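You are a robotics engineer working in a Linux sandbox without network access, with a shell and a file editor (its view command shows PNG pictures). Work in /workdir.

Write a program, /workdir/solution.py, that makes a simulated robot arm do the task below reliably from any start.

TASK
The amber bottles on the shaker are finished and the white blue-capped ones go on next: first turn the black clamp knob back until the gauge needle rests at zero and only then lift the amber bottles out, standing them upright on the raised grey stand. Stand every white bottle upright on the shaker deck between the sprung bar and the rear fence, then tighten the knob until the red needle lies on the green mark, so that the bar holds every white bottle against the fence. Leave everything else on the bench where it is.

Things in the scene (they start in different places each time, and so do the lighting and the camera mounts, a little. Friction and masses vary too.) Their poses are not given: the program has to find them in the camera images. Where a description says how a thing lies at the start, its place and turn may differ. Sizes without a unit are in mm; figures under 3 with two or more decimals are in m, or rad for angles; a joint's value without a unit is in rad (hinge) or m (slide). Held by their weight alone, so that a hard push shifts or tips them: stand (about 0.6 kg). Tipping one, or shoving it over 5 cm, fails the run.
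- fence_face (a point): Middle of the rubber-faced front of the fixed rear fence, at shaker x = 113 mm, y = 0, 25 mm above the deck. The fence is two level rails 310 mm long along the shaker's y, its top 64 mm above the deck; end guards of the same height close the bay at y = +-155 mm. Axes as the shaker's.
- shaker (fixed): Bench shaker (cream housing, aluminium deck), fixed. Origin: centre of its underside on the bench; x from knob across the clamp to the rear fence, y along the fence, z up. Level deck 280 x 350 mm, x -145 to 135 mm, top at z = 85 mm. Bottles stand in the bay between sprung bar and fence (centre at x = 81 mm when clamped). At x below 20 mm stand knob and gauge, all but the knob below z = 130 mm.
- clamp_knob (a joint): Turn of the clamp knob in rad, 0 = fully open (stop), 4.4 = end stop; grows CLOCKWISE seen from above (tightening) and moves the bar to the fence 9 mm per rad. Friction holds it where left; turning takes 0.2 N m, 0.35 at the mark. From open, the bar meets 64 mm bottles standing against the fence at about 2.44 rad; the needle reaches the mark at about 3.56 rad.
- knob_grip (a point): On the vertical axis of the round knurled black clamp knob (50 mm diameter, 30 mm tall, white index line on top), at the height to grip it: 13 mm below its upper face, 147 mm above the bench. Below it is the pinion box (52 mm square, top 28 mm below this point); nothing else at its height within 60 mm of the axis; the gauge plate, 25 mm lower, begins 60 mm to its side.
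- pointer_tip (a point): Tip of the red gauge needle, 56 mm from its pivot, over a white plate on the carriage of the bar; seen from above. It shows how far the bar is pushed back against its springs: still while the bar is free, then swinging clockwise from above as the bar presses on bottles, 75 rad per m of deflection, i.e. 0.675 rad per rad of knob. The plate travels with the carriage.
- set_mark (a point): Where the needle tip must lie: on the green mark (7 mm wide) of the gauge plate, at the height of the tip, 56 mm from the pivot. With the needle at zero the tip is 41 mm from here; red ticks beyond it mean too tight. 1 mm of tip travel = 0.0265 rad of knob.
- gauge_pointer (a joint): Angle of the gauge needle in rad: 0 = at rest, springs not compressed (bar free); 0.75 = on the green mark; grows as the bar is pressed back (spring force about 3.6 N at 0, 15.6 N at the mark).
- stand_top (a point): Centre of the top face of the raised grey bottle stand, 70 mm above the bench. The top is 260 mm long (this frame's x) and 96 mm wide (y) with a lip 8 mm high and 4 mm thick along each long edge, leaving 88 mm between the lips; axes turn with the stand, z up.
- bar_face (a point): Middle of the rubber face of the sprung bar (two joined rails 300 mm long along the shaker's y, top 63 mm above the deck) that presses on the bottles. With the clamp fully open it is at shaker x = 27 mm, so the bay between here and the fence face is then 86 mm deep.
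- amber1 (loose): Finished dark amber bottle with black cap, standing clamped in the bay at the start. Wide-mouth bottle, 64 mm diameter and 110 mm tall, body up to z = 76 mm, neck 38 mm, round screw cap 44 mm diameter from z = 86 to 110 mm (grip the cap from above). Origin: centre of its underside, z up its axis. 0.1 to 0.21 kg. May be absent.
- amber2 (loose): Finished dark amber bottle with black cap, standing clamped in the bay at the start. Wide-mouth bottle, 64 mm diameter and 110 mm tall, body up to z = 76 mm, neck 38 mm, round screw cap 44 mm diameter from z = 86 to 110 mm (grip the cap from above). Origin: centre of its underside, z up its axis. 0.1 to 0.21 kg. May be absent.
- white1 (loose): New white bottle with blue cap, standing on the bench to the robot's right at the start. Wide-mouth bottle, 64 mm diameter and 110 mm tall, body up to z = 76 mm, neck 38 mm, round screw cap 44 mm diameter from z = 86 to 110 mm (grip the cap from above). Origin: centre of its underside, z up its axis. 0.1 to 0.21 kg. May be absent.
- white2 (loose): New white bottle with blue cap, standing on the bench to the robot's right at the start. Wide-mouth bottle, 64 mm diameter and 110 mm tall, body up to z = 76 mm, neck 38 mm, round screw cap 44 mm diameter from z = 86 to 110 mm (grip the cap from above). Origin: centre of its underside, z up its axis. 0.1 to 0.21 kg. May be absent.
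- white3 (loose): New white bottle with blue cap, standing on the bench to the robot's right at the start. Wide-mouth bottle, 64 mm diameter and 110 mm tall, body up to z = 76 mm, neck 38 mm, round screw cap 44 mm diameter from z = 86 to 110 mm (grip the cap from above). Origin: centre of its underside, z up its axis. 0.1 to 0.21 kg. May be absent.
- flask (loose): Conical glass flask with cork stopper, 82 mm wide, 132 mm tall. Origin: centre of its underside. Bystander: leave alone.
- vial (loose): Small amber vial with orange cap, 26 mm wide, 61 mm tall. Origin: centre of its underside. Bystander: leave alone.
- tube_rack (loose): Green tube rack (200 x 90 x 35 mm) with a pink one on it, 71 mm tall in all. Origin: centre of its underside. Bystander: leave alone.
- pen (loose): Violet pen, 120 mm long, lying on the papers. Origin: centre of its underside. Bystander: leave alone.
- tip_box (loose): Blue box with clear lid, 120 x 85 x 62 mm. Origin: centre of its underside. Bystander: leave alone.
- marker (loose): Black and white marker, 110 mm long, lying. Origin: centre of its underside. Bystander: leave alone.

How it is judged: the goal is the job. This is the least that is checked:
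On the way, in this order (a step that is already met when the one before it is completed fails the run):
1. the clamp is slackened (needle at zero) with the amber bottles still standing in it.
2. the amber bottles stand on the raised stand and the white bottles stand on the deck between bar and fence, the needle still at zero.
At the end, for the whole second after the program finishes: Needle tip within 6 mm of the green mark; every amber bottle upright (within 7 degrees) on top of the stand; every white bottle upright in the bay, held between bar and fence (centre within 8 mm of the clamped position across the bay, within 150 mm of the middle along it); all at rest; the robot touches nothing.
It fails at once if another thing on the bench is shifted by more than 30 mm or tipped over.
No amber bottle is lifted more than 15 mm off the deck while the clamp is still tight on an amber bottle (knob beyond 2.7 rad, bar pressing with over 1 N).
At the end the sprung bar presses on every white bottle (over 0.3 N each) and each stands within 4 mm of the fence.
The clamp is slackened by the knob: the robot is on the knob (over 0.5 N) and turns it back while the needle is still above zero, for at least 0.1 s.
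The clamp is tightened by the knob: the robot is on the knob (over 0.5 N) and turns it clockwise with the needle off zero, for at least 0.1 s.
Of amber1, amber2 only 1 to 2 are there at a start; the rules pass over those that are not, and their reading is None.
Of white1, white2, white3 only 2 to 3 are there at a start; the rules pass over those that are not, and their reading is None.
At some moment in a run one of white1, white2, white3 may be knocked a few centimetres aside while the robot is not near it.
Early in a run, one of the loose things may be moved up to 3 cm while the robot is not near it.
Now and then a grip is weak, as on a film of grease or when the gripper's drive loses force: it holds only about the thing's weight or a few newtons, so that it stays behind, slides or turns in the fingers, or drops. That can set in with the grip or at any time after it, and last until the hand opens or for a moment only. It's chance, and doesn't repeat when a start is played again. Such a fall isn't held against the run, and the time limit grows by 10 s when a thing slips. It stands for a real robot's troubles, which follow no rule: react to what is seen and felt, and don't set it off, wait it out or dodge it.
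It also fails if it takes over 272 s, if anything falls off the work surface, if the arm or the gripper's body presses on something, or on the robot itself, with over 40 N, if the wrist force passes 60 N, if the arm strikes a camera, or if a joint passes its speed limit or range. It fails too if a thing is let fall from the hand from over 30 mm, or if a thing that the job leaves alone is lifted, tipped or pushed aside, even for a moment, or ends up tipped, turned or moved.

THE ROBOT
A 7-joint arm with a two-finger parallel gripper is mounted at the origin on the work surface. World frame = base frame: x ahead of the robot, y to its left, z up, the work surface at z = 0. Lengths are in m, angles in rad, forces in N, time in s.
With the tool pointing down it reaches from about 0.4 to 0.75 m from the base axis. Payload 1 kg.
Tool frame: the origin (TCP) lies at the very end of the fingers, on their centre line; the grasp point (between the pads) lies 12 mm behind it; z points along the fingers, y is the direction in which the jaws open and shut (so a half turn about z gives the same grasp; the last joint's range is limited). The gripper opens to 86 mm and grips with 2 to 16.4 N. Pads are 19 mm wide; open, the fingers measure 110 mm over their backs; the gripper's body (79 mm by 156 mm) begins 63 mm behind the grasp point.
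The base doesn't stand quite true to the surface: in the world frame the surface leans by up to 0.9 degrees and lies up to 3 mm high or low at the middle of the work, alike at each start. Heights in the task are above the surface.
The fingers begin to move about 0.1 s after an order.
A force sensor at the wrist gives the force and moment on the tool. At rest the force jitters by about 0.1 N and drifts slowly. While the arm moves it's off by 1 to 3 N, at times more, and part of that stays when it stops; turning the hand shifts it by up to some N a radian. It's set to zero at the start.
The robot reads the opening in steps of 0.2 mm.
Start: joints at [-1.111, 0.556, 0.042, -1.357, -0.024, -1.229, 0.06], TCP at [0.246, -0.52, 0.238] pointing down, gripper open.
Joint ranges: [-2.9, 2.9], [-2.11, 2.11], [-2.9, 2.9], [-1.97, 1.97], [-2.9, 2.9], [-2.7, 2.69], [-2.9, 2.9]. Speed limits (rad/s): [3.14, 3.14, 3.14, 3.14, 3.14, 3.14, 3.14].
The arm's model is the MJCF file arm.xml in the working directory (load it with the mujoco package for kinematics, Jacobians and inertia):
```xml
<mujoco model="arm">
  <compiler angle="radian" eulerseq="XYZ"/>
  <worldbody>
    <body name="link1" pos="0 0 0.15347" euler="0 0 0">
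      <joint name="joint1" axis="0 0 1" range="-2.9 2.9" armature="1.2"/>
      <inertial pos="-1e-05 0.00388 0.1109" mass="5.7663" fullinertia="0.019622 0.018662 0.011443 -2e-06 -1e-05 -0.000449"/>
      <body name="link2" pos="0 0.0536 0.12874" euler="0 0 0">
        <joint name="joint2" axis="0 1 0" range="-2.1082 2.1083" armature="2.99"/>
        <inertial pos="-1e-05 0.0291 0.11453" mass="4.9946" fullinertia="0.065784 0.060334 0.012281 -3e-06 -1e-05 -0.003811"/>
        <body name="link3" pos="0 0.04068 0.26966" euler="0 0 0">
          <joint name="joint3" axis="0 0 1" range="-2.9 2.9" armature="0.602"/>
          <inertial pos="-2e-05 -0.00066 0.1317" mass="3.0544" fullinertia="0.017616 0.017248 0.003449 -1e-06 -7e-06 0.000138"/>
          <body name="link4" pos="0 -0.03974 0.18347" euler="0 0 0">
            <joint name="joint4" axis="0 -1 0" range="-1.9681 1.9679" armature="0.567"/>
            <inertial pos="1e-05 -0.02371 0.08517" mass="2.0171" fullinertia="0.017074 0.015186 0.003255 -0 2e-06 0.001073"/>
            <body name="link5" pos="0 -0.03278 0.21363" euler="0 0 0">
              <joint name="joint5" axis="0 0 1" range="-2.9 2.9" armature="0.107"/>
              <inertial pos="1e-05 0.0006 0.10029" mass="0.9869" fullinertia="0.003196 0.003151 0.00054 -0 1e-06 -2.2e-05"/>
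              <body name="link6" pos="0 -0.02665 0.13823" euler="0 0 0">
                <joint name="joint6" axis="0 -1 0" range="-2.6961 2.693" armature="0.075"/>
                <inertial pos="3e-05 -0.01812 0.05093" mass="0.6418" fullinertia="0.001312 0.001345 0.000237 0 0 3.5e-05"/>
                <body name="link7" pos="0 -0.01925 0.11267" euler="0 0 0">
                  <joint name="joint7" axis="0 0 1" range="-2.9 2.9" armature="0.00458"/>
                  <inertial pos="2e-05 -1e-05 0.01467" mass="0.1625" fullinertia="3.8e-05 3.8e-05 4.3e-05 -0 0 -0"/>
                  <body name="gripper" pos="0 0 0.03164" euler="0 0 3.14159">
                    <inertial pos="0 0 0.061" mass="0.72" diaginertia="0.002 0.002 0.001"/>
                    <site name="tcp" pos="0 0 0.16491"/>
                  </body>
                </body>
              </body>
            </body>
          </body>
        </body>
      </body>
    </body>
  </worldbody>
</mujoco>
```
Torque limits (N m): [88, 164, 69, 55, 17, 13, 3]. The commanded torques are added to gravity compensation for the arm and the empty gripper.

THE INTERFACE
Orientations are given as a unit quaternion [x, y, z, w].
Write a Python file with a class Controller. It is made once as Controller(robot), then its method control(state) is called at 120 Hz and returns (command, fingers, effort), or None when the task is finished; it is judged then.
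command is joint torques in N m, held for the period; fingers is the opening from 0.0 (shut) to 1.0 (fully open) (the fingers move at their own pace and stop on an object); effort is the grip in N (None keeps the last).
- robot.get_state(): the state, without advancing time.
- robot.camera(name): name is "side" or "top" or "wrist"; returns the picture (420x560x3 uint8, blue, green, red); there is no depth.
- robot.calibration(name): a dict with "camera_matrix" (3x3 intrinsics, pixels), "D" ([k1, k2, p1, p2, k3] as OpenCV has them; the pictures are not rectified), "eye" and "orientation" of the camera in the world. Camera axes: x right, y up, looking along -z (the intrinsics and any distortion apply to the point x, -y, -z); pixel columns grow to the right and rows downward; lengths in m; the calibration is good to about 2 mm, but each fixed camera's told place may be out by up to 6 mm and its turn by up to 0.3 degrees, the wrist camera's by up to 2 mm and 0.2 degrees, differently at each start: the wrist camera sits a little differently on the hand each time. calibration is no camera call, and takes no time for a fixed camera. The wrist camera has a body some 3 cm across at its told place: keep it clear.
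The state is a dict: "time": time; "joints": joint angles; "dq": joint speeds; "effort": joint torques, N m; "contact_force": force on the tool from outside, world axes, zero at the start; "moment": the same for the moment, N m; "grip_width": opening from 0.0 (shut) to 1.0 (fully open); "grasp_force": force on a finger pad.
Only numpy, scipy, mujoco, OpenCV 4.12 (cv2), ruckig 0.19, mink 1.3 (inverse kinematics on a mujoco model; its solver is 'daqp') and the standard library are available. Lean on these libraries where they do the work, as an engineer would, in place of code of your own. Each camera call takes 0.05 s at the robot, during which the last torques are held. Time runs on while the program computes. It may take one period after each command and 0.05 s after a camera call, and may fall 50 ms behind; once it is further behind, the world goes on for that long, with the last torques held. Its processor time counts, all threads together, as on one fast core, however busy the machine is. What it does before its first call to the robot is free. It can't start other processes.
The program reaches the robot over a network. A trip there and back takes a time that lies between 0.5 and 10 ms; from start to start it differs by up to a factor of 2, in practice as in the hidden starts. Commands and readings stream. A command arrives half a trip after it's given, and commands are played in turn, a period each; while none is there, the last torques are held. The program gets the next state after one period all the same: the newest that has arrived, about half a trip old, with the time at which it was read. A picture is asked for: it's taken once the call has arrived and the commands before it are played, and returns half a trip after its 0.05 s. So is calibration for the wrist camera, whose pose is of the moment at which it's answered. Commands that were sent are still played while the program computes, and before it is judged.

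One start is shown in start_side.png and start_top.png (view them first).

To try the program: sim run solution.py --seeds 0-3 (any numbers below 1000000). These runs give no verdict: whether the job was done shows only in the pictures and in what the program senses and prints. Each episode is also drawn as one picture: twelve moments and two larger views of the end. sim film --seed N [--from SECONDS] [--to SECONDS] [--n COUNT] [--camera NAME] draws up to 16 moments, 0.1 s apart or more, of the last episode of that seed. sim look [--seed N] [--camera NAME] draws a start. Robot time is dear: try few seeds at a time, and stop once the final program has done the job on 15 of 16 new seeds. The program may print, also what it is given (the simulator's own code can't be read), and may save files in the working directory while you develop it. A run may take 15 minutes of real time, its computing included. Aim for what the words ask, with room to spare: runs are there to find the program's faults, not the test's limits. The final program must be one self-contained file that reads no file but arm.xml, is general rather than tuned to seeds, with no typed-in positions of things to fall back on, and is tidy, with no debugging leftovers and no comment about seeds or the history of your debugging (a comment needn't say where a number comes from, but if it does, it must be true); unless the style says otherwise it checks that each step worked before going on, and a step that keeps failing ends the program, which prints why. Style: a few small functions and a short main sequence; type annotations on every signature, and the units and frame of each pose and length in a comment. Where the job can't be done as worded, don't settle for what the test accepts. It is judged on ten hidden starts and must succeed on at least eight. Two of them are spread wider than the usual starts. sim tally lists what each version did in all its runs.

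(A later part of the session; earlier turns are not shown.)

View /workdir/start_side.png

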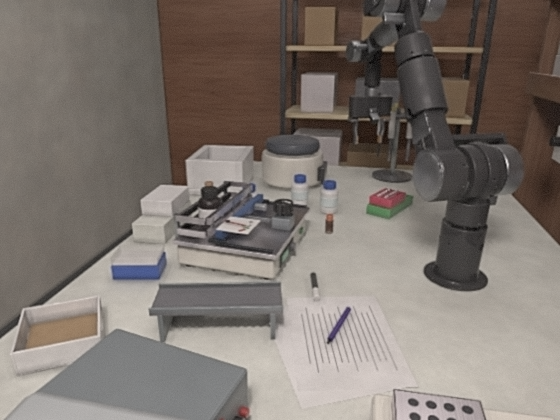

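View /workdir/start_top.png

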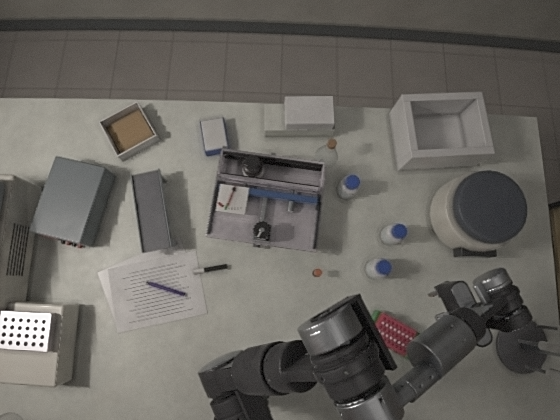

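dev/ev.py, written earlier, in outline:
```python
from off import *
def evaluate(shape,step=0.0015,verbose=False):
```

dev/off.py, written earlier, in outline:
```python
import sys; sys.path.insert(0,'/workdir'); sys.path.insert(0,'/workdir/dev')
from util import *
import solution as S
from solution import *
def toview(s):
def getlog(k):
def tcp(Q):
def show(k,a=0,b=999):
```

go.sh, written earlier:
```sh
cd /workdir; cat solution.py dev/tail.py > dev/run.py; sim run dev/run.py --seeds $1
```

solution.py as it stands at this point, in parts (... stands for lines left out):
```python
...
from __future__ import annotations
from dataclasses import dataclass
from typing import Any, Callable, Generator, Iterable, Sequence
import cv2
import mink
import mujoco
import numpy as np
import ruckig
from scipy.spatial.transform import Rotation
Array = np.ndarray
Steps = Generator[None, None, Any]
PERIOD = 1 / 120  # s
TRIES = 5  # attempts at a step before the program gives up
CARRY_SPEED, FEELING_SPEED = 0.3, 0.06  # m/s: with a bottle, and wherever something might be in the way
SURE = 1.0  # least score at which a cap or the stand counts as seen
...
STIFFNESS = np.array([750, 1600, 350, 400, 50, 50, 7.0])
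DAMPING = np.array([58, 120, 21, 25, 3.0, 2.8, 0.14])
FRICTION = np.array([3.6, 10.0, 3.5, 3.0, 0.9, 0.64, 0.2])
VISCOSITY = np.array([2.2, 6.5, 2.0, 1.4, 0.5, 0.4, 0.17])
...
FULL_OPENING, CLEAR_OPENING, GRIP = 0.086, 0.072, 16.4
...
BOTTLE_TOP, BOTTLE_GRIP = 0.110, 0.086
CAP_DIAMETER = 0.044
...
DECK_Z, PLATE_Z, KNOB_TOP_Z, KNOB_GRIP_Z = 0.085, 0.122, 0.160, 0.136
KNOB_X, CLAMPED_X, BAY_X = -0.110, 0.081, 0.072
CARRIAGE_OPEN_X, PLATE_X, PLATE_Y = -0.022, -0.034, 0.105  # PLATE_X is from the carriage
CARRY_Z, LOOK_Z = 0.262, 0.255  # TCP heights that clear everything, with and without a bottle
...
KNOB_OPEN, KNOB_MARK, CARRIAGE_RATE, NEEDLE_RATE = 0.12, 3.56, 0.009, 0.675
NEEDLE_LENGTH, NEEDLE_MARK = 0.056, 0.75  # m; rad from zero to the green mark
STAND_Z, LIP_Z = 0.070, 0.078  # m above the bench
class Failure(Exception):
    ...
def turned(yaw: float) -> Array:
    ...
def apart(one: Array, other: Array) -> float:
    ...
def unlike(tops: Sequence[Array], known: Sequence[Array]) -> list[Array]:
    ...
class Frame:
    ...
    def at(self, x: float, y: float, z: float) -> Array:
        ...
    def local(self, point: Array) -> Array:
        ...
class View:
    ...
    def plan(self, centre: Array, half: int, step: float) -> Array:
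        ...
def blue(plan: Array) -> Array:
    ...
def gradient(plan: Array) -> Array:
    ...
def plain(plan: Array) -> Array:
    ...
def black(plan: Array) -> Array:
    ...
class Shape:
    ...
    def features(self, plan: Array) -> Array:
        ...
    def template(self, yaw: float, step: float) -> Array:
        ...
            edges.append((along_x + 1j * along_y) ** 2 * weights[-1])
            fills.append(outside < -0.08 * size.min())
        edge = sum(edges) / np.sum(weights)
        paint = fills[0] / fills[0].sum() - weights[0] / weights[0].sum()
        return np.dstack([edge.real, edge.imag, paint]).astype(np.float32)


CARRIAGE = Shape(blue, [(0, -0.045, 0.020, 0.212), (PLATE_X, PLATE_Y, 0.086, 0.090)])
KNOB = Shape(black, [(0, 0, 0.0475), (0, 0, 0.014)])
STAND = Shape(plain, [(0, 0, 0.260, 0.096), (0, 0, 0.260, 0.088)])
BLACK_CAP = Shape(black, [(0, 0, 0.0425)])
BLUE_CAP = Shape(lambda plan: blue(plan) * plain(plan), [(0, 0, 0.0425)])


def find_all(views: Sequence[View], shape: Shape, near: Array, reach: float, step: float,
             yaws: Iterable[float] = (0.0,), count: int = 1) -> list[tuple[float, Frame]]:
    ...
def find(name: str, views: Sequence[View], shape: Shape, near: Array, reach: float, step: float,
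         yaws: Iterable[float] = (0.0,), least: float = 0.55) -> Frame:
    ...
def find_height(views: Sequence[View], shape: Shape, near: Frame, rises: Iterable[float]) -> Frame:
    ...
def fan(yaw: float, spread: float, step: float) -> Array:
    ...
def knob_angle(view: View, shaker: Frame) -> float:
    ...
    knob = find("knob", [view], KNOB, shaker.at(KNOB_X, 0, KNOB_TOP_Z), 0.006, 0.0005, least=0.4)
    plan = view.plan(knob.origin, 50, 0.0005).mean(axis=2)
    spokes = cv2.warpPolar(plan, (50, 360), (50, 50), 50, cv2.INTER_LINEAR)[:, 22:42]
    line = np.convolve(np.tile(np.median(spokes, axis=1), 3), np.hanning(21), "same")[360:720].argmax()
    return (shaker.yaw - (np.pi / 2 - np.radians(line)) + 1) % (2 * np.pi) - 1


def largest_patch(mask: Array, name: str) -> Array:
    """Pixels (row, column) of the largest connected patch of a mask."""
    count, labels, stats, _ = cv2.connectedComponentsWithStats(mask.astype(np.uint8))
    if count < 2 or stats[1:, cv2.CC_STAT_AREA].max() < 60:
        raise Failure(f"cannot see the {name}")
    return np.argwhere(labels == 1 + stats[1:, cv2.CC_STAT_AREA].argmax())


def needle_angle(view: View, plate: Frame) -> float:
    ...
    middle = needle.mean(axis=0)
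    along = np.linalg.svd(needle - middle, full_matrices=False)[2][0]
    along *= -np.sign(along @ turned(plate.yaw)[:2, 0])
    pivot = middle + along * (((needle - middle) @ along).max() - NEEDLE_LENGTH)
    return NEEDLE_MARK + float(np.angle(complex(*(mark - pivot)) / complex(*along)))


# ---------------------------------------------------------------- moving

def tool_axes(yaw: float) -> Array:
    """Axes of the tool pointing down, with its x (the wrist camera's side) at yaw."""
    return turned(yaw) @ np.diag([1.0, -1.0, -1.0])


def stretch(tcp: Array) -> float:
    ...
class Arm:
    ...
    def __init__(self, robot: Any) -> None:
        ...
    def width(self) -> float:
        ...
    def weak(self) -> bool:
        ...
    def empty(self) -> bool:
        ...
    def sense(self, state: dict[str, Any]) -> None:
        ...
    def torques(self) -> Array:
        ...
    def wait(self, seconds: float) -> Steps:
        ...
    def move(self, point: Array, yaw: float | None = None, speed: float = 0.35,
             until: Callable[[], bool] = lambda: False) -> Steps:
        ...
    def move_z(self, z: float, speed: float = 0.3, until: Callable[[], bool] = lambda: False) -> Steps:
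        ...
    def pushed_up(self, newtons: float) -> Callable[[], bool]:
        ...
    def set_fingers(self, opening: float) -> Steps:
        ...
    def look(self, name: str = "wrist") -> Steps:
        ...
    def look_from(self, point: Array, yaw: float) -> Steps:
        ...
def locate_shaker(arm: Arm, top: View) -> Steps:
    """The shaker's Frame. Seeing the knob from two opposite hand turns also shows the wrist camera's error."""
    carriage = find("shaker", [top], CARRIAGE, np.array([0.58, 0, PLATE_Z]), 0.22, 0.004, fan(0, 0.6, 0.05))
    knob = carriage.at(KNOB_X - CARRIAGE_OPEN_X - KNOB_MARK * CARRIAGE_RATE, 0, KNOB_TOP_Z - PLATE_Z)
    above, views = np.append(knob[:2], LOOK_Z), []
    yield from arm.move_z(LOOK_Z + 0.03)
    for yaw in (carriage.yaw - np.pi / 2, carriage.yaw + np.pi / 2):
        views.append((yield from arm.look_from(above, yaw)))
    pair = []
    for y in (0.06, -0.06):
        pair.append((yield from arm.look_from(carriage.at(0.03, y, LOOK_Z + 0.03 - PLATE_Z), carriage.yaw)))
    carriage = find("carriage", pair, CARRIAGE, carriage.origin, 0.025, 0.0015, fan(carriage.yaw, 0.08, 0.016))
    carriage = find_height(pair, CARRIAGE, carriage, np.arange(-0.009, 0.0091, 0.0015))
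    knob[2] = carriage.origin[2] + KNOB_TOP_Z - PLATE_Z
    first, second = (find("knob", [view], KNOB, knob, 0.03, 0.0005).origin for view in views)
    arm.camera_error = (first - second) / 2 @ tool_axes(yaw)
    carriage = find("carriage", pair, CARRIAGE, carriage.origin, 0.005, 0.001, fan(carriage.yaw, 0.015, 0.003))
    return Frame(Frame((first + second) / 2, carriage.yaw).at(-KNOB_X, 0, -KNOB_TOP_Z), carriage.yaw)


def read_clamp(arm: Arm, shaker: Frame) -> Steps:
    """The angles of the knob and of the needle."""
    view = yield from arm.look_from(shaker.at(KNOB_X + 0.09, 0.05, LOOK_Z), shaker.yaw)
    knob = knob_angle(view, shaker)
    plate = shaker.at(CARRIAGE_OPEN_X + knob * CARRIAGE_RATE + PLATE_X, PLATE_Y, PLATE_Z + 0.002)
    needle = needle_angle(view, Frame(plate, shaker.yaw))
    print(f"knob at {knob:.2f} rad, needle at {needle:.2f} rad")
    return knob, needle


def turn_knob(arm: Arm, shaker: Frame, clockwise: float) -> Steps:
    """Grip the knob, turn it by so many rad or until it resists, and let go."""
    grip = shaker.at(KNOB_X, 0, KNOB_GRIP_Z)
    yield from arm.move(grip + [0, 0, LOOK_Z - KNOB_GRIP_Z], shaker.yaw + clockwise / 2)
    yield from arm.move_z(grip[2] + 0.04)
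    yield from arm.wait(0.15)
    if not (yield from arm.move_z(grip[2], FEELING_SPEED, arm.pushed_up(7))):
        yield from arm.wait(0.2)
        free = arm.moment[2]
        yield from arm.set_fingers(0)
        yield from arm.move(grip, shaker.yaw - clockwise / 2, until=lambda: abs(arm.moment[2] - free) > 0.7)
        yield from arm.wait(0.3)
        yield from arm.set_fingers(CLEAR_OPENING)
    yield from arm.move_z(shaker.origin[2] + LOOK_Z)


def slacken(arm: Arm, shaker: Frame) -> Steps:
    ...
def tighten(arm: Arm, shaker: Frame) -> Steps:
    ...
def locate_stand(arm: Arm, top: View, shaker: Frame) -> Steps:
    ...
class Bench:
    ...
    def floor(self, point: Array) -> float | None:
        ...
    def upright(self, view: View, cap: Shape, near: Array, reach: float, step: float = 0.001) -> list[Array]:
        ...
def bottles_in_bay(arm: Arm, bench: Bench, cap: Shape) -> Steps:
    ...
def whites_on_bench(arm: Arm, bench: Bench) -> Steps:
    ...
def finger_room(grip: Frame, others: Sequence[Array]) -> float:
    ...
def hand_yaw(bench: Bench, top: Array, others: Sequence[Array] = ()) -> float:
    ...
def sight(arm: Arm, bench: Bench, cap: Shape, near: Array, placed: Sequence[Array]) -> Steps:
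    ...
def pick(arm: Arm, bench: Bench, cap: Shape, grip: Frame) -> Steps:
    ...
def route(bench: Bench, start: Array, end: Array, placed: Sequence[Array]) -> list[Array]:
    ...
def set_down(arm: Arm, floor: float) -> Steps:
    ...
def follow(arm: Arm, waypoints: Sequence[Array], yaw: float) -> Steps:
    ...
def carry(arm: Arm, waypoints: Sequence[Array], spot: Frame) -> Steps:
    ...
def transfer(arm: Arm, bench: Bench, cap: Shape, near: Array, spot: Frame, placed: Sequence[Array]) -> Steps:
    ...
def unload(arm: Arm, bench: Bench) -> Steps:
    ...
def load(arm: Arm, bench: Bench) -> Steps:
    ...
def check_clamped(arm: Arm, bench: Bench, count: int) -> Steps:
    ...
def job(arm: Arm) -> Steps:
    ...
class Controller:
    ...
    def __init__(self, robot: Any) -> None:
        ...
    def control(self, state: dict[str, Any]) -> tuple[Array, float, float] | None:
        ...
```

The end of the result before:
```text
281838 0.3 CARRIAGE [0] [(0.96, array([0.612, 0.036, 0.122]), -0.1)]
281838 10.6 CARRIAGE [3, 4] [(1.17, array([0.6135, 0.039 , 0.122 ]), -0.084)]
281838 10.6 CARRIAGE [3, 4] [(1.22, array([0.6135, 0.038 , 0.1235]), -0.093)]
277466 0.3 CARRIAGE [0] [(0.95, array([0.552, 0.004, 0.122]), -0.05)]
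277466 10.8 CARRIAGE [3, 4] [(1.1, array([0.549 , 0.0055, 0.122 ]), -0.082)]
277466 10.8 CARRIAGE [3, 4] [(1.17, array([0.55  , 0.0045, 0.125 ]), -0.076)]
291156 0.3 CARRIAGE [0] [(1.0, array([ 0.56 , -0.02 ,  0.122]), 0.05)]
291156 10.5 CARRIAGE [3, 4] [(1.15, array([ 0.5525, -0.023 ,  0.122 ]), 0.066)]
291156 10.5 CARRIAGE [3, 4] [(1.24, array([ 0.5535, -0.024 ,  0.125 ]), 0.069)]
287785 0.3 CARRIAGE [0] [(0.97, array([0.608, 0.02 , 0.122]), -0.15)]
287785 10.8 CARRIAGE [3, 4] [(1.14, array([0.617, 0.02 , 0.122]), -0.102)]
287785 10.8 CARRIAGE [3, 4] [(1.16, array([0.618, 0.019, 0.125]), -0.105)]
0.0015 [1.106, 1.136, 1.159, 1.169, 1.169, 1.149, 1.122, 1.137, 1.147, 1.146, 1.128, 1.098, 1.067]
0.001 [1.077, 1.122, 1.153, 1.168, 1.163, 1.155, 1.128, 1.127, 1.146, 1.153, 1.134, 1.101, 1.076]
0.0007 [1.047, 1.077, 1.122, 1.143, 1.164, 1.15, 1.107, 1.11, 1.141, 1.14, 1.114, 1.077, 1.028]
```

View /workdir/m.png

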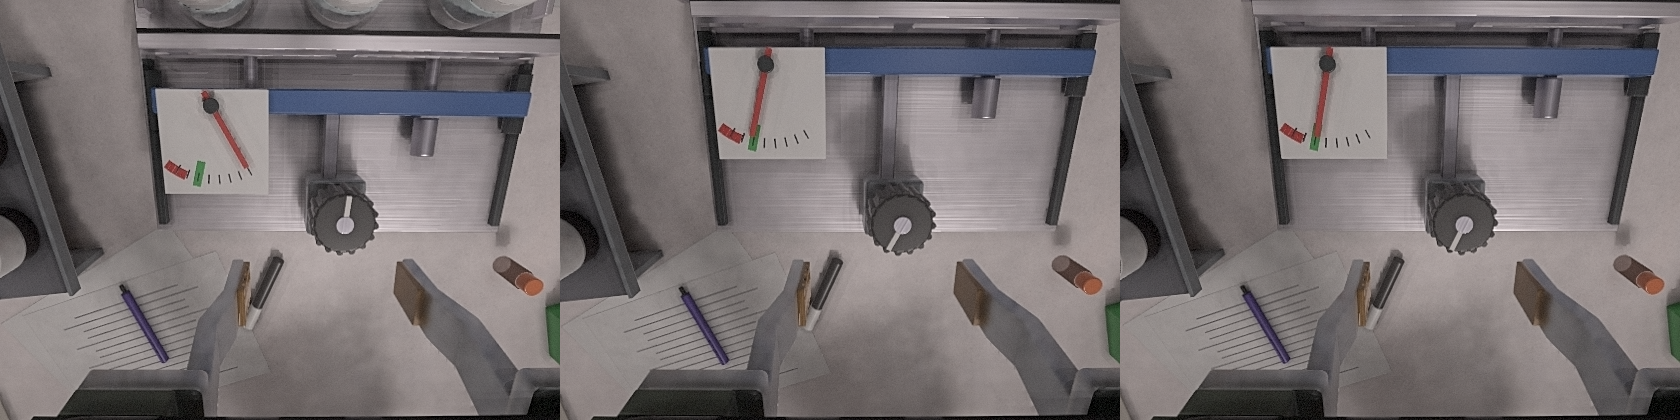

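```bash
cd /workdir/dev; cat > ev4.py <<'E'
from ev import *
K=list(T)+[287785]
data=[]
for k in K:
    vs,V,F,L=getlog(k);p=[f for f in F if f['shape']=='CARRIAGE'][-1]['r'][0];data.append((k,vs,p))
im=[]
for k,vs,p in data[4:8]:
    a=np.mean([v.plan(p[1],340,0.0005) for v in vs[3:5]],0);a=cv2.warpAffine(a,cv2.getRotationMatrix2D((340,340),-np.degrees(p[2]),1),(681,681))[170:400]
    for x,y,l,w in CARRIAGE.parts:
        for cx in (-1,1):
            for cy in (-1,1): cv2.circle(a,(round(340+(y+cy*w/2)/0.0005),round(170+(x+cx*l/2)/0.0005)),1,(0,255,255),-1)
    im.append(a)
cv2.imwrite('../m.png',cv2.resize(np.vstack(im).astype(np.uint8),None,fx=1.6,fy=1.6))
for name,paint in (('blue',blue),('none',lambda p:p[...,0]*0),('plain',plain)):
  for w in (0.020,0.021,0.022):
    C=Shape(paint,[(0,-0.045,w,0.212),(-0.034,0.105,0.086,0.09)])
    r=[find_all(vs[3:5],C,p[1],0.004,0.001,fan(p[2],0.021,0.003))[0] for k,vs,p in data]
    print(name,w,np.mean([s for s,_ in r]).round(3),np.round([f.yaw for _,f in r],3))
E
python ev4.py
```

View /workdir/m.png

```text
blue 0.02 1.187 [ 0.098 -0.106  0.01  -0.106 -0.093  0.06  -0.053 -0.076  0.075  0.069 -0.049 -0.126]
blue 0.021 1.269 [ 0.113 -0.1    0.01  -0.112 -0.096  0.066 -0.056 -0.07   0.069  0.069 -0.034 -0.111]
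blue 0.022 1.358 [ 0.11  -0.1    0.016 -0.112 -0.096  0.072 -0.056 -0.067  0.069  0.069 -0.037 -0.111]
none 0.02 0.734 [ 0.113 -0.1    0.025 -0.112 -0.093  0.072 -0.059 -0.064  0.069  0.069 -0.034 -0.111]
none 0.021 0.721 [ 0.113 -0.1    0.025 -0.112 -0.096  0.072 -0.053 -0.064  0.069  0.069 -0.034 -0.111]
none 0.022 0.7 [ 0.113 -0.106  0.025 -0.112 -0.093  0.072 -0.053 -0.064  0.075  0.069 -0.034 -0.111]
plain 0.02 1.4 [ 0.11  -0.1    0.025 -0.112 -0.096  0.072 -0.059 -0.064  0.069  0.069 -0.04  -0.111]
plain 0.021 1.347 [ 0.11  -0.1    0.025 -0.112 -0.096  0.072 -0.053 -0.061  0.072  0.069 -0.037 -0.111]
plain 0.022 1.276 [ 0.11  -0.097  0.025 -0.112 -0.096  0.072 -0.053 -0.064  0.072  0.069 -0.037 -0.111]
```

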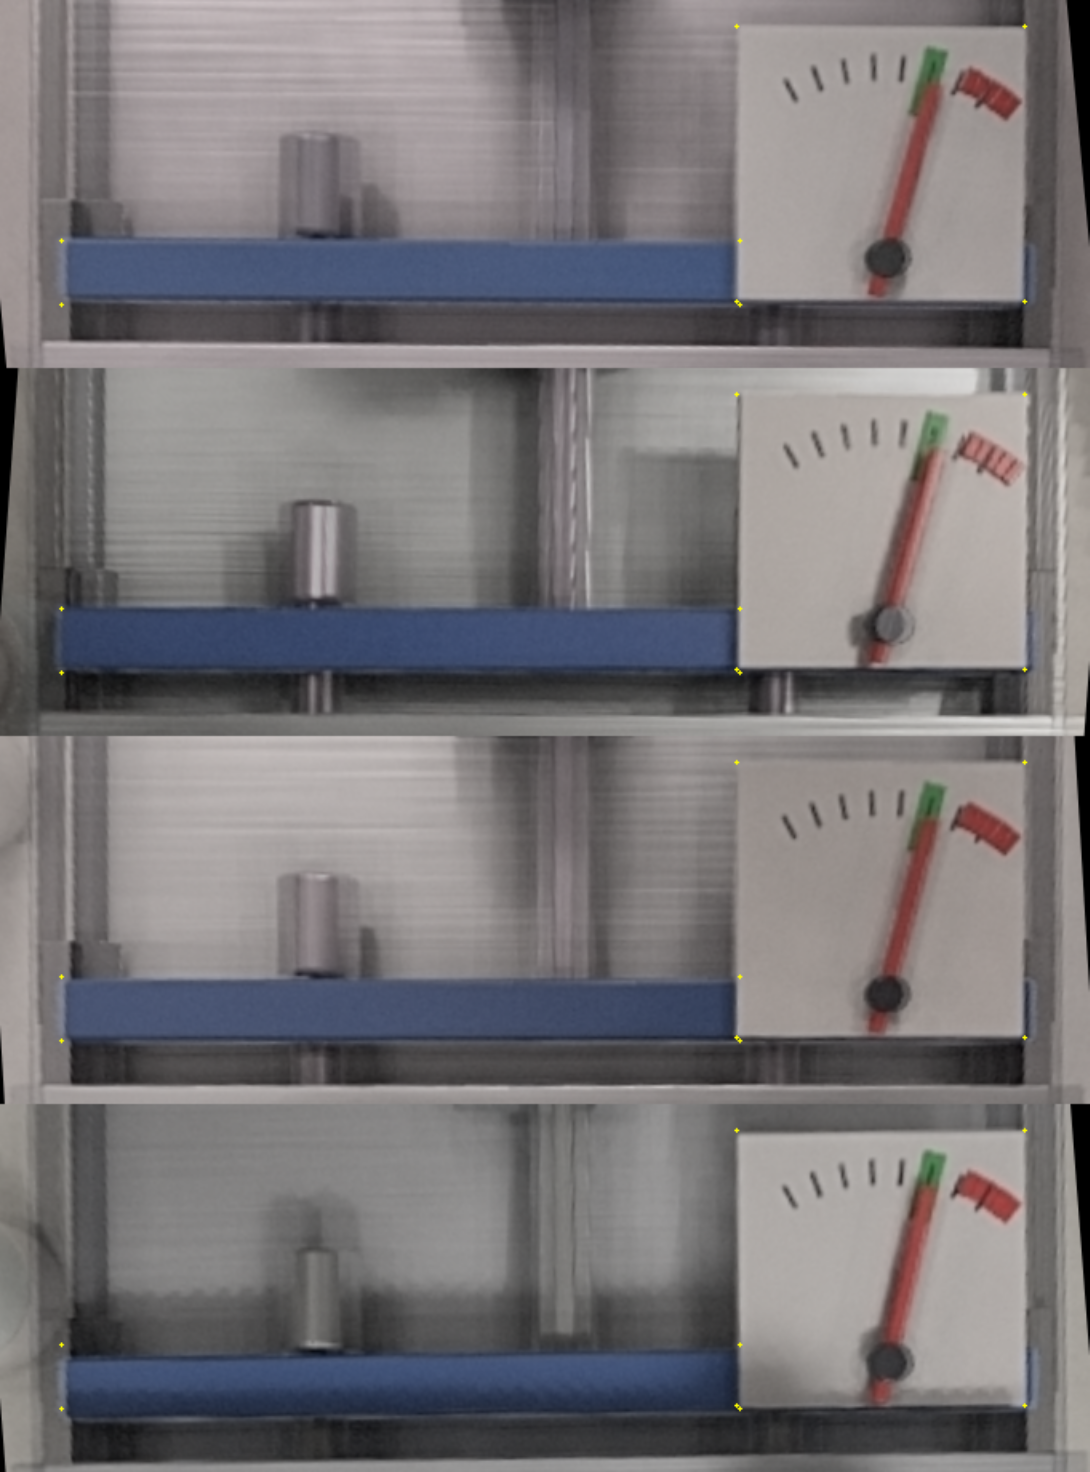

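```bash
cd /workdir; python - <<'E'
s=open('solution.py').read()
def rep(a,b):
    global s
    assert s.count(a)==1,a
    s=s.replace(a,b)
rep("CARRIAGE = Shape(blue, [(0, -0.045, 0.020, 0.212), (PLATE_X, PLATE_Y, 0.086, 0.090)])\n",
"CARRIAGE = Shape(plain, [(0, -0.045, 0.020, 0.212), (PLATE_X, PLATE_Y, 0.086, 0.090)])  # beam and gauge plate\nDISTANT_CARRIAGE = Shape(blue, CARRIAGE.parts)\n")
rep('find("shaker", [top], CARRIAGE,','find("shaker", [top], DISTANT_CARRIAGE,')
a=s.index("def largest_patch"); b=s.index("# ---------------------------------------------------------------- moving")
s=s[:a]+'''def largest_patch(mask: Array) -> Array:
    """Pixels (row, column) of the largest connected patch of a mask."""
    _, labels = cv2.connectedComponents(mask.astype(np.uint8))
    return np.argwhere(mask & (labels == np.bincount(labels[mask], minlength=1).argmax()))


def needle_angle(view: View, plate: Frame) -> float | None:
    """Clockwise turn of the gauge needle from zero, read against the green mark; None if either is unclear."""
    step = 0.0005  # m per pixel
    b, g, r = cv2.split(cv2.GaussianBlur(view.plan(plate.origin, 110, step), (0, 0), 1))
    needle = largest_patch(r - g > 0.1 * (r + g) + 5) * step
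    mark = largest_patch(g - np.maximum(r, b) > 0.1 * g + 3) * step
    if min(len(needle), len(mark)) < 60:
        return None
    middle = needle.mean(axis=0)
    along = np.linalg.svd(needle - middle, full_matrices=False)[2][0]
    along *= -np.sign(along @ turned(plate.yaw)[:2, 0])  # the needle points away from the bay
    extent = (needle - middle) @ along
    if np.ptp(extent) < 0.7 * NEEDLE_LENGTH:
        return None
    pivot = middle + along * (extent.max() - NEEDLE_LENGTH)
    return NEEDLE_MARK + float(np.angle(complex(*(mark.mean(axis=0) - pivot)) / complex(*along)))


'''+s[b:]
a=s.index("def read_clamp"); b=s.index("def turn_knob")
s=s[:a]+'''def read_clamp(arm: Arm, shaker: Frame) -> Steps:
    """The angles of the knob and of the needle; glare on the gauge is met with another viewpoint."""
    for x, y in ((-0.02, 0.06), (-0.02, 0.13), (-0.05, 0.0)):
        view = yield from arm.look_from(shaker.at(x, y, LOOK_Z), shaker.yaw)
        knob = knob_angle(view, shaker)
        plate = shaker.at(CARRIAGE_OPEN_X + knob * CARRIAGE_RATE + PLATE_X, PLATE_Y, PLATE_Z + 0.002)
        needle = needle_angle(view, Frame(plate, shaker.yaw))
        if needle is not None:
            print(f"knob at {knob:.2f} rad, needle at {needle:.2f} rad")
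            return knob, needle
    raise Failure("cannot read the gauge")


'''+s[b:]
open('solution.py','w').write(s)
E
cd dev; cat > ev5.py <<'E'
from off import *
import glob
for f in sorted(glob.glob('logs/*.pkl')):
    k=int(f[5:-4]);vs,V,F,L=getlog(k);out=[]
    c=[f for f in F if f['shape']=='CARRIAGE'][-1]['r'][0]
    c0=F[0]['r'][0];pair=vs[3:5]
    a=find("carriage", pair, CARRIAGE, c0[1], 0.025, 0.0015, fan(c0[2], 0.08, 0.016));a=find_height(pair, CARRIAGE, a, np.arange(-0.009, 0.0091, 0.0015))
    for f in F:
        if f['shape']=='KNOB' and f['reach']<0.01:
            sh=Frame(Frame(f['near'],c[2]).at(-KNOB_X,0,-KNOB_TOP_Z),c[2]);v=vs[f['views'][0]];kn=knob_angle(v,sh)
            out.append((round(kn,2),round(needle_angle(v,Frame(sh.at(CARRIAGE_OPEN_X + kn * CARRIAGE_RATE + PLATE_X, PLATE_Y, PLATE_Z + 0.002),sh.yaw)),3)))
    print(k,c[1],a.origin,round(a.yaw,3),np.array(out).tolist())
from ev import *
D[:]=[d for d in D if d[0] not in (281838,277466,291156)]
for lim in (155,185,999):
    print(lim,evaluate(Shape(lambda p:np.clip((lim-p.max(2))/30,0,1)*(1-blue(p))*plain(p),[(0,0,0.0425)]),0.001))
E
python ev5.py
```

```text
277466 [0.55   0.0045 0.125 ] [0.552  0.0045 0.125 ] -0.066 [[3.52, 0.746], [0.22, -0.006], [0.2, -0.008], [3.48, 0.716]]
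280763 [0.546 0.087 0.122] [0.546  0.086  0.1235] 0.116 [[3.52, 0.691], [0.11, -0.012], [0.1, -0.011], [3.57, 0.756]]
281838 [0.6135 0.038  0.1235] [0.6125 0.0385 0.1205] -0.1 [[3.64, 0.79], [0.08, 0.002], [0.03, 0.003], [3.52, 0.793], [3.59, 0.735]]
287785 [0.618 0.019 0.125] [0.6165 0.0185 0.1235] -0.118 [[3.63, 0.792], [0.12, 0.005], [0.12, 0.005], [3.56, 0.735]]
290664 [ 0.599  -0.0065  0.122 ] [ 0.599  -0.0065  0.1235] 0.066 [[3.65, 0.787], [0.16, -0.012], [0.12, -0.013], [3.56, 0.754]]
291156 [ 0.5535 -0.024   0.125 ] [ 0.5535 -0.024   0.125 ] 0.066 [[3.39, 0.61], [0.1, 0.005], [0.1, -0.0], [3.56, 0.732]]
292223 [ 0.576  -0.109   0.1235] [ 0.576  -0.109   0.1235] -0.1 [[3.41, 0.645], [0.18, -0.014], [0.13, -0.006], [3.51, 0.741]]
298146 [ 0.581  -0.0175  0.125 ] [ 0.581  -0.0175  0.125 ] -0.118 [[3.52, 0.679], [0.17, -0.008], [0.17, -0.009], [3.55, 0.739]]
305257 [0.569  0.0505 0.125 ] [0.568 0.05  0.125] 0.016 [[3.53, 0.745], [0.16, -0.012], [0.13, -0.01], [3.52, 0.738]]
312691 [0.552 0.063 0.125] [0.552 0.063 0.125] 0.066 [[3.42, 0.61], [0.05, -0.007], [0.05, -0.006], [3.63, 0.798], [3.54, 0.732]]
317628 [0.56   0.049  0.1235] [0.56   0.0485 0.1235] -0.034 [[3.51, 0.684], [0.11, -0.009], [0.16, -0.011], [3.53, 0.707], [3.54, 0.731]]
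317844 [0.559  0.062  0.1265] [0.559 0.062 0.125] -0.05 [[3.55, 0.77], [0.12, -0.004], [0.12, -0.001], [3.57, 0.71], [3.55, 0.733]]
155 (array([1.23, 1.24, 1.26, 1.27, 1.35]), np.float64(1.43), array([0.81, 0.82, 0.83, 0.83]))
185 (array([1.22, 1.24, 1.25, 1.26, 1.35]), np.float64(1.43), array([0.9 , 0.93, 0.99, 1.14]))
999 (array([1.22, 1.24, 1.24, 1.26, 1.35]), np.float64(1.43), array([0.91, 0.94, 0.99, 1.14]))
```

```bash
cd /workdir; bash dev/go.sh 100-107 > dev/b1.txt; grep -v -e 'bottle . stands' -e sight -e printed dev/b1.txt
```

```text
seed 100: ran (121.61 s, 5.14 s of it while the program computed)
  peaks (forces smoothed over 0.04 s; joint_speed as a share of its limit): {'wrist_N': 5.47, 'joint_speed': 0.52}
    [10.5] [ 0.5551 -0.0102  0.003 ] -0.113 [0.0009 0.0012 0.    ]
    [13.3] knob at 3.57 rad, needle at 0.72 rad
    [24.5] knob at 0.10 rad, needle at -0.00 rad
    [31.3]   bay [[81.2, -89.5]]
    [43.8]   carry 6.4s dz=1.2 w=44.0 h=0.265  
    [49.8]   bay []
    [64.7]   carry 6.4s dz=-0.4 w=44.0 h=0.265  
    [81.6]   carry 6.2s dz=-1.7 w=44.0 h=0.265  
    [99.6]   carry 6.2s dz=-0.6 w=44.0 h=0.265  
    [106.3] knob at 0.10 rad, needle at -0.00 rad
    [117.5] knob at 3.55 rad, needle at 0.75 rad
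    [120.0]   bay [[81.8, 99.7], [82.0, 0.1], [80.6, -102.7]]
    [120.0] done
    log 307857
seed 101: ran (135.66 s, 5.25 s of it while the program computed)
  peaks (forces smoothed over 0.04 s; joint_speed as a share of its limit): {'wrist_N': 7.34, 'joint_speed': 0.52}
    [10.5] [0.5778 0.007  0.003 ] 0.027 [0.0004 0.0013 0.    ]
    [13.2] knob at 3.66 rad, needle at 0.81 rad
    [24.5] knob at 0.10 rad, needle at -0.01 rad
    [30.6]   bay [[81.2, 80.8], [81.2, -66.3]]
    [42.6]   carry 5.9s dz=1.0 w=44.0 h=0.265  
    [48.6]   bay [[81.2, -66.3]]
    [60.9]   carry 6.2s dz=0.8 w=44.0 h=0.265  
    [66.9]   bay []
    [81.8]   carry 6.5s dz=-1.3 w=44.0 h=0.265  
    [92.9]   carry 0.5s dz=-87.7 w=43.8 h=0.265 WEAK 0.00..0.50 min 14.0 
    [95.6] the bottle is not in its place: trying again
    [100.4]   carry 0.6s dz=-87.4 w=43.8 h=0.265 WEAK 0.01..0.52 min 14.4 
    [103.2] the bottle is not in its place: trying again
    [114.2]   carry 6.8s dz=-2.5 w=44.0 h=0.265  
    [120.4] knob at 0.08 rad, needle at -0.00 rad
    [131.6] knob at 3.59 rad, needle at 0.75 rad
    [134.2]   bay [[81.7, 100.8], [81.1, 1.8]]
    [134.2] done
    log 295606
seed 102: ran (137.33 s, 5.38 s of it while the program computed)
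  peaks (forces smoothed over 0.04 s; joint_speed as a share of its limit): {'wrist_N': 5.17, 'joint_speed': 0.53}
    [10.7] [0.5908 0.0439 0.    ] -0.044 [-0.0017  0.0018  0.    ]
    [13.3] knob at 3.62 rad, needle at 0.82 rad
    [24.6] knob at 0.17 rad, needle at 0.00 rad
    [30.7]   bay [[80.3, 107.5], [79.9, -88.7]]
    [42.4]   carry 5.7s dz=0.2 w=44.0 h=0.262  
    [48.4]   bay [[79.9, -88.7]]
    [60.6]   carry 6.3s dz=0.4 w=44.0 h=0.262  
    [66.4]   bay []
    [81.1]   carry 6.3s dz=-0.4 w=44.0 h=0.262  
    [98.6]   carry 6.5s dz=-1.9 w=44.0 h=0.262  
    [115.5]   carry 5.8s dz=3.1 w=44.0 h=0.262  
    [122.1] knob at 0.15 rad, needle at 0.00 rad
    [133.2] knob at 3.52 rad, needle at 0.74 rad
    [135.8]   bay [[81.5, 101.5], [81.0, 0.4], [80.3, -97.7]]
    [135.8] done
    log 290680
seed 103: ran (108.47 s, 4.69 s of it while the program computed)
  peaks (forces smoothed over 0.04 s; joint_speed as a share of its limit): {'wrist_N': 5.55, 'joint_speed': 0.52}
    [10.3] [ 0.5652 -0.0912  0.0015] 0.085 [0.0005 0.0005 0.    ]
    [12.8] knob at 3.56 rad, needle at 0.73 rad
    [24.0] knob at 0.10 rad, needle at -0.01 rad
    [30.4]   bay [[80.5, 52.5]]
    [42.1]   carry 5.7s dz=0.8 w=44.0 h=0.263  
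    [48.1]   bay []
    [63.4]   carry 7.0s dz=-2.3 w=44.0 h=0.263  
    [80.5]   carry 6.1s dz=-0.4 w=44.0 h=0.263  
    [86.8] knob at 0.15 rad, needle at -0.01 rad
    [97.9] knob at 3.51 rad, needle at 0.70 rad
    [104.2] knob at 3.56 rad, needle at 0.74 rad
    [106.8]   bay [[81.5, 99.6], [81.1, 0.2]]
    [106.8] done
    log 301302
seed 104: ran (121.18 s, 5.15 s of it while the program computed)
  peaks (forces smoothed over 0.04 s; joint_speed as a share of its limit): {'wrist_N': 5.72, 'joint_speed': 0.55}
    [11.0] [0.5937 0.0473 0.0015] 0.053 [0.0004 0.0018 0.    ]
    [13.8] knob at 3.47 rad, needle at 0.69 rad
    [24.9] knob at 0.18 rad, needle at -0.01 rad
    [31.3]   bay [[81.6, 104.6]]
    [43.0]   carry 5.8s dz=0.4 w=44.0 h=0.263  
    [49.0]   bay []
    [63.8]   carry 6.6s dz=-1.1 w=44.0 h=0.263  
    [78.5]   carry 3.8s dz=-81.3 w=43.8 h=0.263 WEAK 0.58..0.65 min 12.7 
    [81.2] the bottle is not in its place: trying again
    [86.3]   carry 0.9s dz=-95.0 w=44.2 h=0.263 WEAK 0.02..0.87 min 2.7 
    [89.1] the bottle is not in its place: trying again
    [99.9]   carry 6.5s dz=-1.7 w=44.0 h=0.263  
    [106.0] knob at 0.18 rad, needle at -0.01 rad
    [117.2] knob at 3.47 rad, needle at 0.72 rad
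    [119.7]   bay [[81.5, 103.6], [81.0, -0.5]]
    [119.7] done
    log 314244
seed 105: ran (153.45 s, 5.58 s of it while the program computed)
  peaks (forces smoothed over 0.04 s; joint_speed as a share of its limit): {'wrist_N': 5.33, 'joint_speed': 0.57}
    [10.5] [ 0.5906 -0.0337  0.0015] 0.007 [-0.0005  0.      0.    ]
    [13.3] knob at 3.52 rad, needle at 0.71 rad
    [24.5] knob at 0.15 rad, needle at -0.01 rad
    [30.8]   bay [[82.5, 77.9], [81.6, -64.1]]
    [42.5]   carry 5.9s dz=0.8 w=44.0 h=0.263  
    [48.4]   bay [[82.6, -63.1]]
    [60.4]   carry 6.1s dz=0.4 w=44.0 h=0.263  
    [66.3]   bay []
    [75.2]   carry 0.9s dz=-95.0 w=44.0 h=0.263 WEAK 0.01..0.86 min 9.1 
    [77.9] the bottle is not in its place: trying again
    [88.7]   carry 6.5s dz=-1.5 w=44.0 h=0.263  
    [101.8]   carry 2.7s dz=-82.7 w=43.8 h=0.263 WEAK 0.40..0.45 min 7.0 
    [104.5] the bottle is not in its place: trying again
    [115.4]   carry 6.7s dz=-2.7 w=44.0 h=0.263  
    [132.0]   carry 5.9s dz=-1.9 w=44.0 h=0.263  
    [138.3] knob at 0.13 rad, needle at -0.01 rad
    [149.5] knob at 3.55 rad, needle at 0.74 rad
    [152.0]   bay [[82.7, 99.9], [82.0, -1.1], [81.3, -101.1]]
    [152.0] done
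    log 286590
seed 106: ran (118.27 s, 4.83 s of it while the program computed)
  peaks (forces smoothed over 0.04 s; joint_speed as a share of its limit): {'wrist_N': 6.12, 'joint_speed': 0.52}
    [10.4] [ 0.556  -0.0485  0.0015] 0.05 [-0.0006  0.0015  0.    ]
    [13.2] knob at 3.49 rad, needle at 0.67 rad
    [24.3] knob at 0.12 rad, needle at -0.01 rad
    [30.5]   bay [[81.5, 109.7]]
    [42.3]   carry 5.7s dz=0.6 w=44.0 h=0.263  
    [48.2]   bay []
    [62.7]   carry 6.2s dz=-0.8 w=44.0 h=0.263  
    [79.7]   carry 6.3s dz=-0.8 w=44.0 h=0.263  
    [96.6]   carry 6.0s dz=-1.9 w=44.0 h=0.263  
    [103.0] knob at 0.14 rad, needle at -0.01 rad
    [114.2] knob at 3.54 rad, needle at 0.73 rad
    [116.8]   bay [[81.0, 100.7], [80.9, -1.4], [80.9, -101.6]]
    [116.8] done
    log 288169
seed 107: ran (68.78 s, 3.66 s of it while the program computed)
  peaks (forces smoothed over 0.04 s; joint_speed as a share of its limit): {'wrist_N': 5.44, 'joint_speed': 0.54}
    [10.2] [ 0.5992 -0.0862  0.0015] 0.06 [-0.0008  0.0012  0.    ]
    [12.9] knob at 3.41 rad, needle at 0.62 rad
    [23.9] knob at 0.13 rad, needle at -0.00 rad
    [30.4]   bay [[81.3, -94.7]]
    [42.5]   carry 6.2s dz=3.7 w=44.0 h=0.263  
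    [48.5]   bay []
    [63.5]   carry 6.9s dz=-2.5 w=44.0 h=0.263  
    [67.2] stopped: only 1 of the white bottles are in the bay
    log 284228
seed 100 drawn, picture: /workdir/pics/film_39_100.png
seed 101 drawn, picture: /workdir/pics/film_39_101.png
seed 102 drawn, picture: /workdir/pics/film_39_102.png
seed 103 drawn, picture: /workdir/pics/film_39_103.png
seed 104 drawn, picture: /workdir/pics/film_39_104.png
seed 105 drawn, picture: /workdir/pics/film_39_105.png
seed 106 drawn, picture: /workdir/pics/film_39_106.png
seed 107 drawn, picture: /workdir/pics/film_39_107.png
8 run
```

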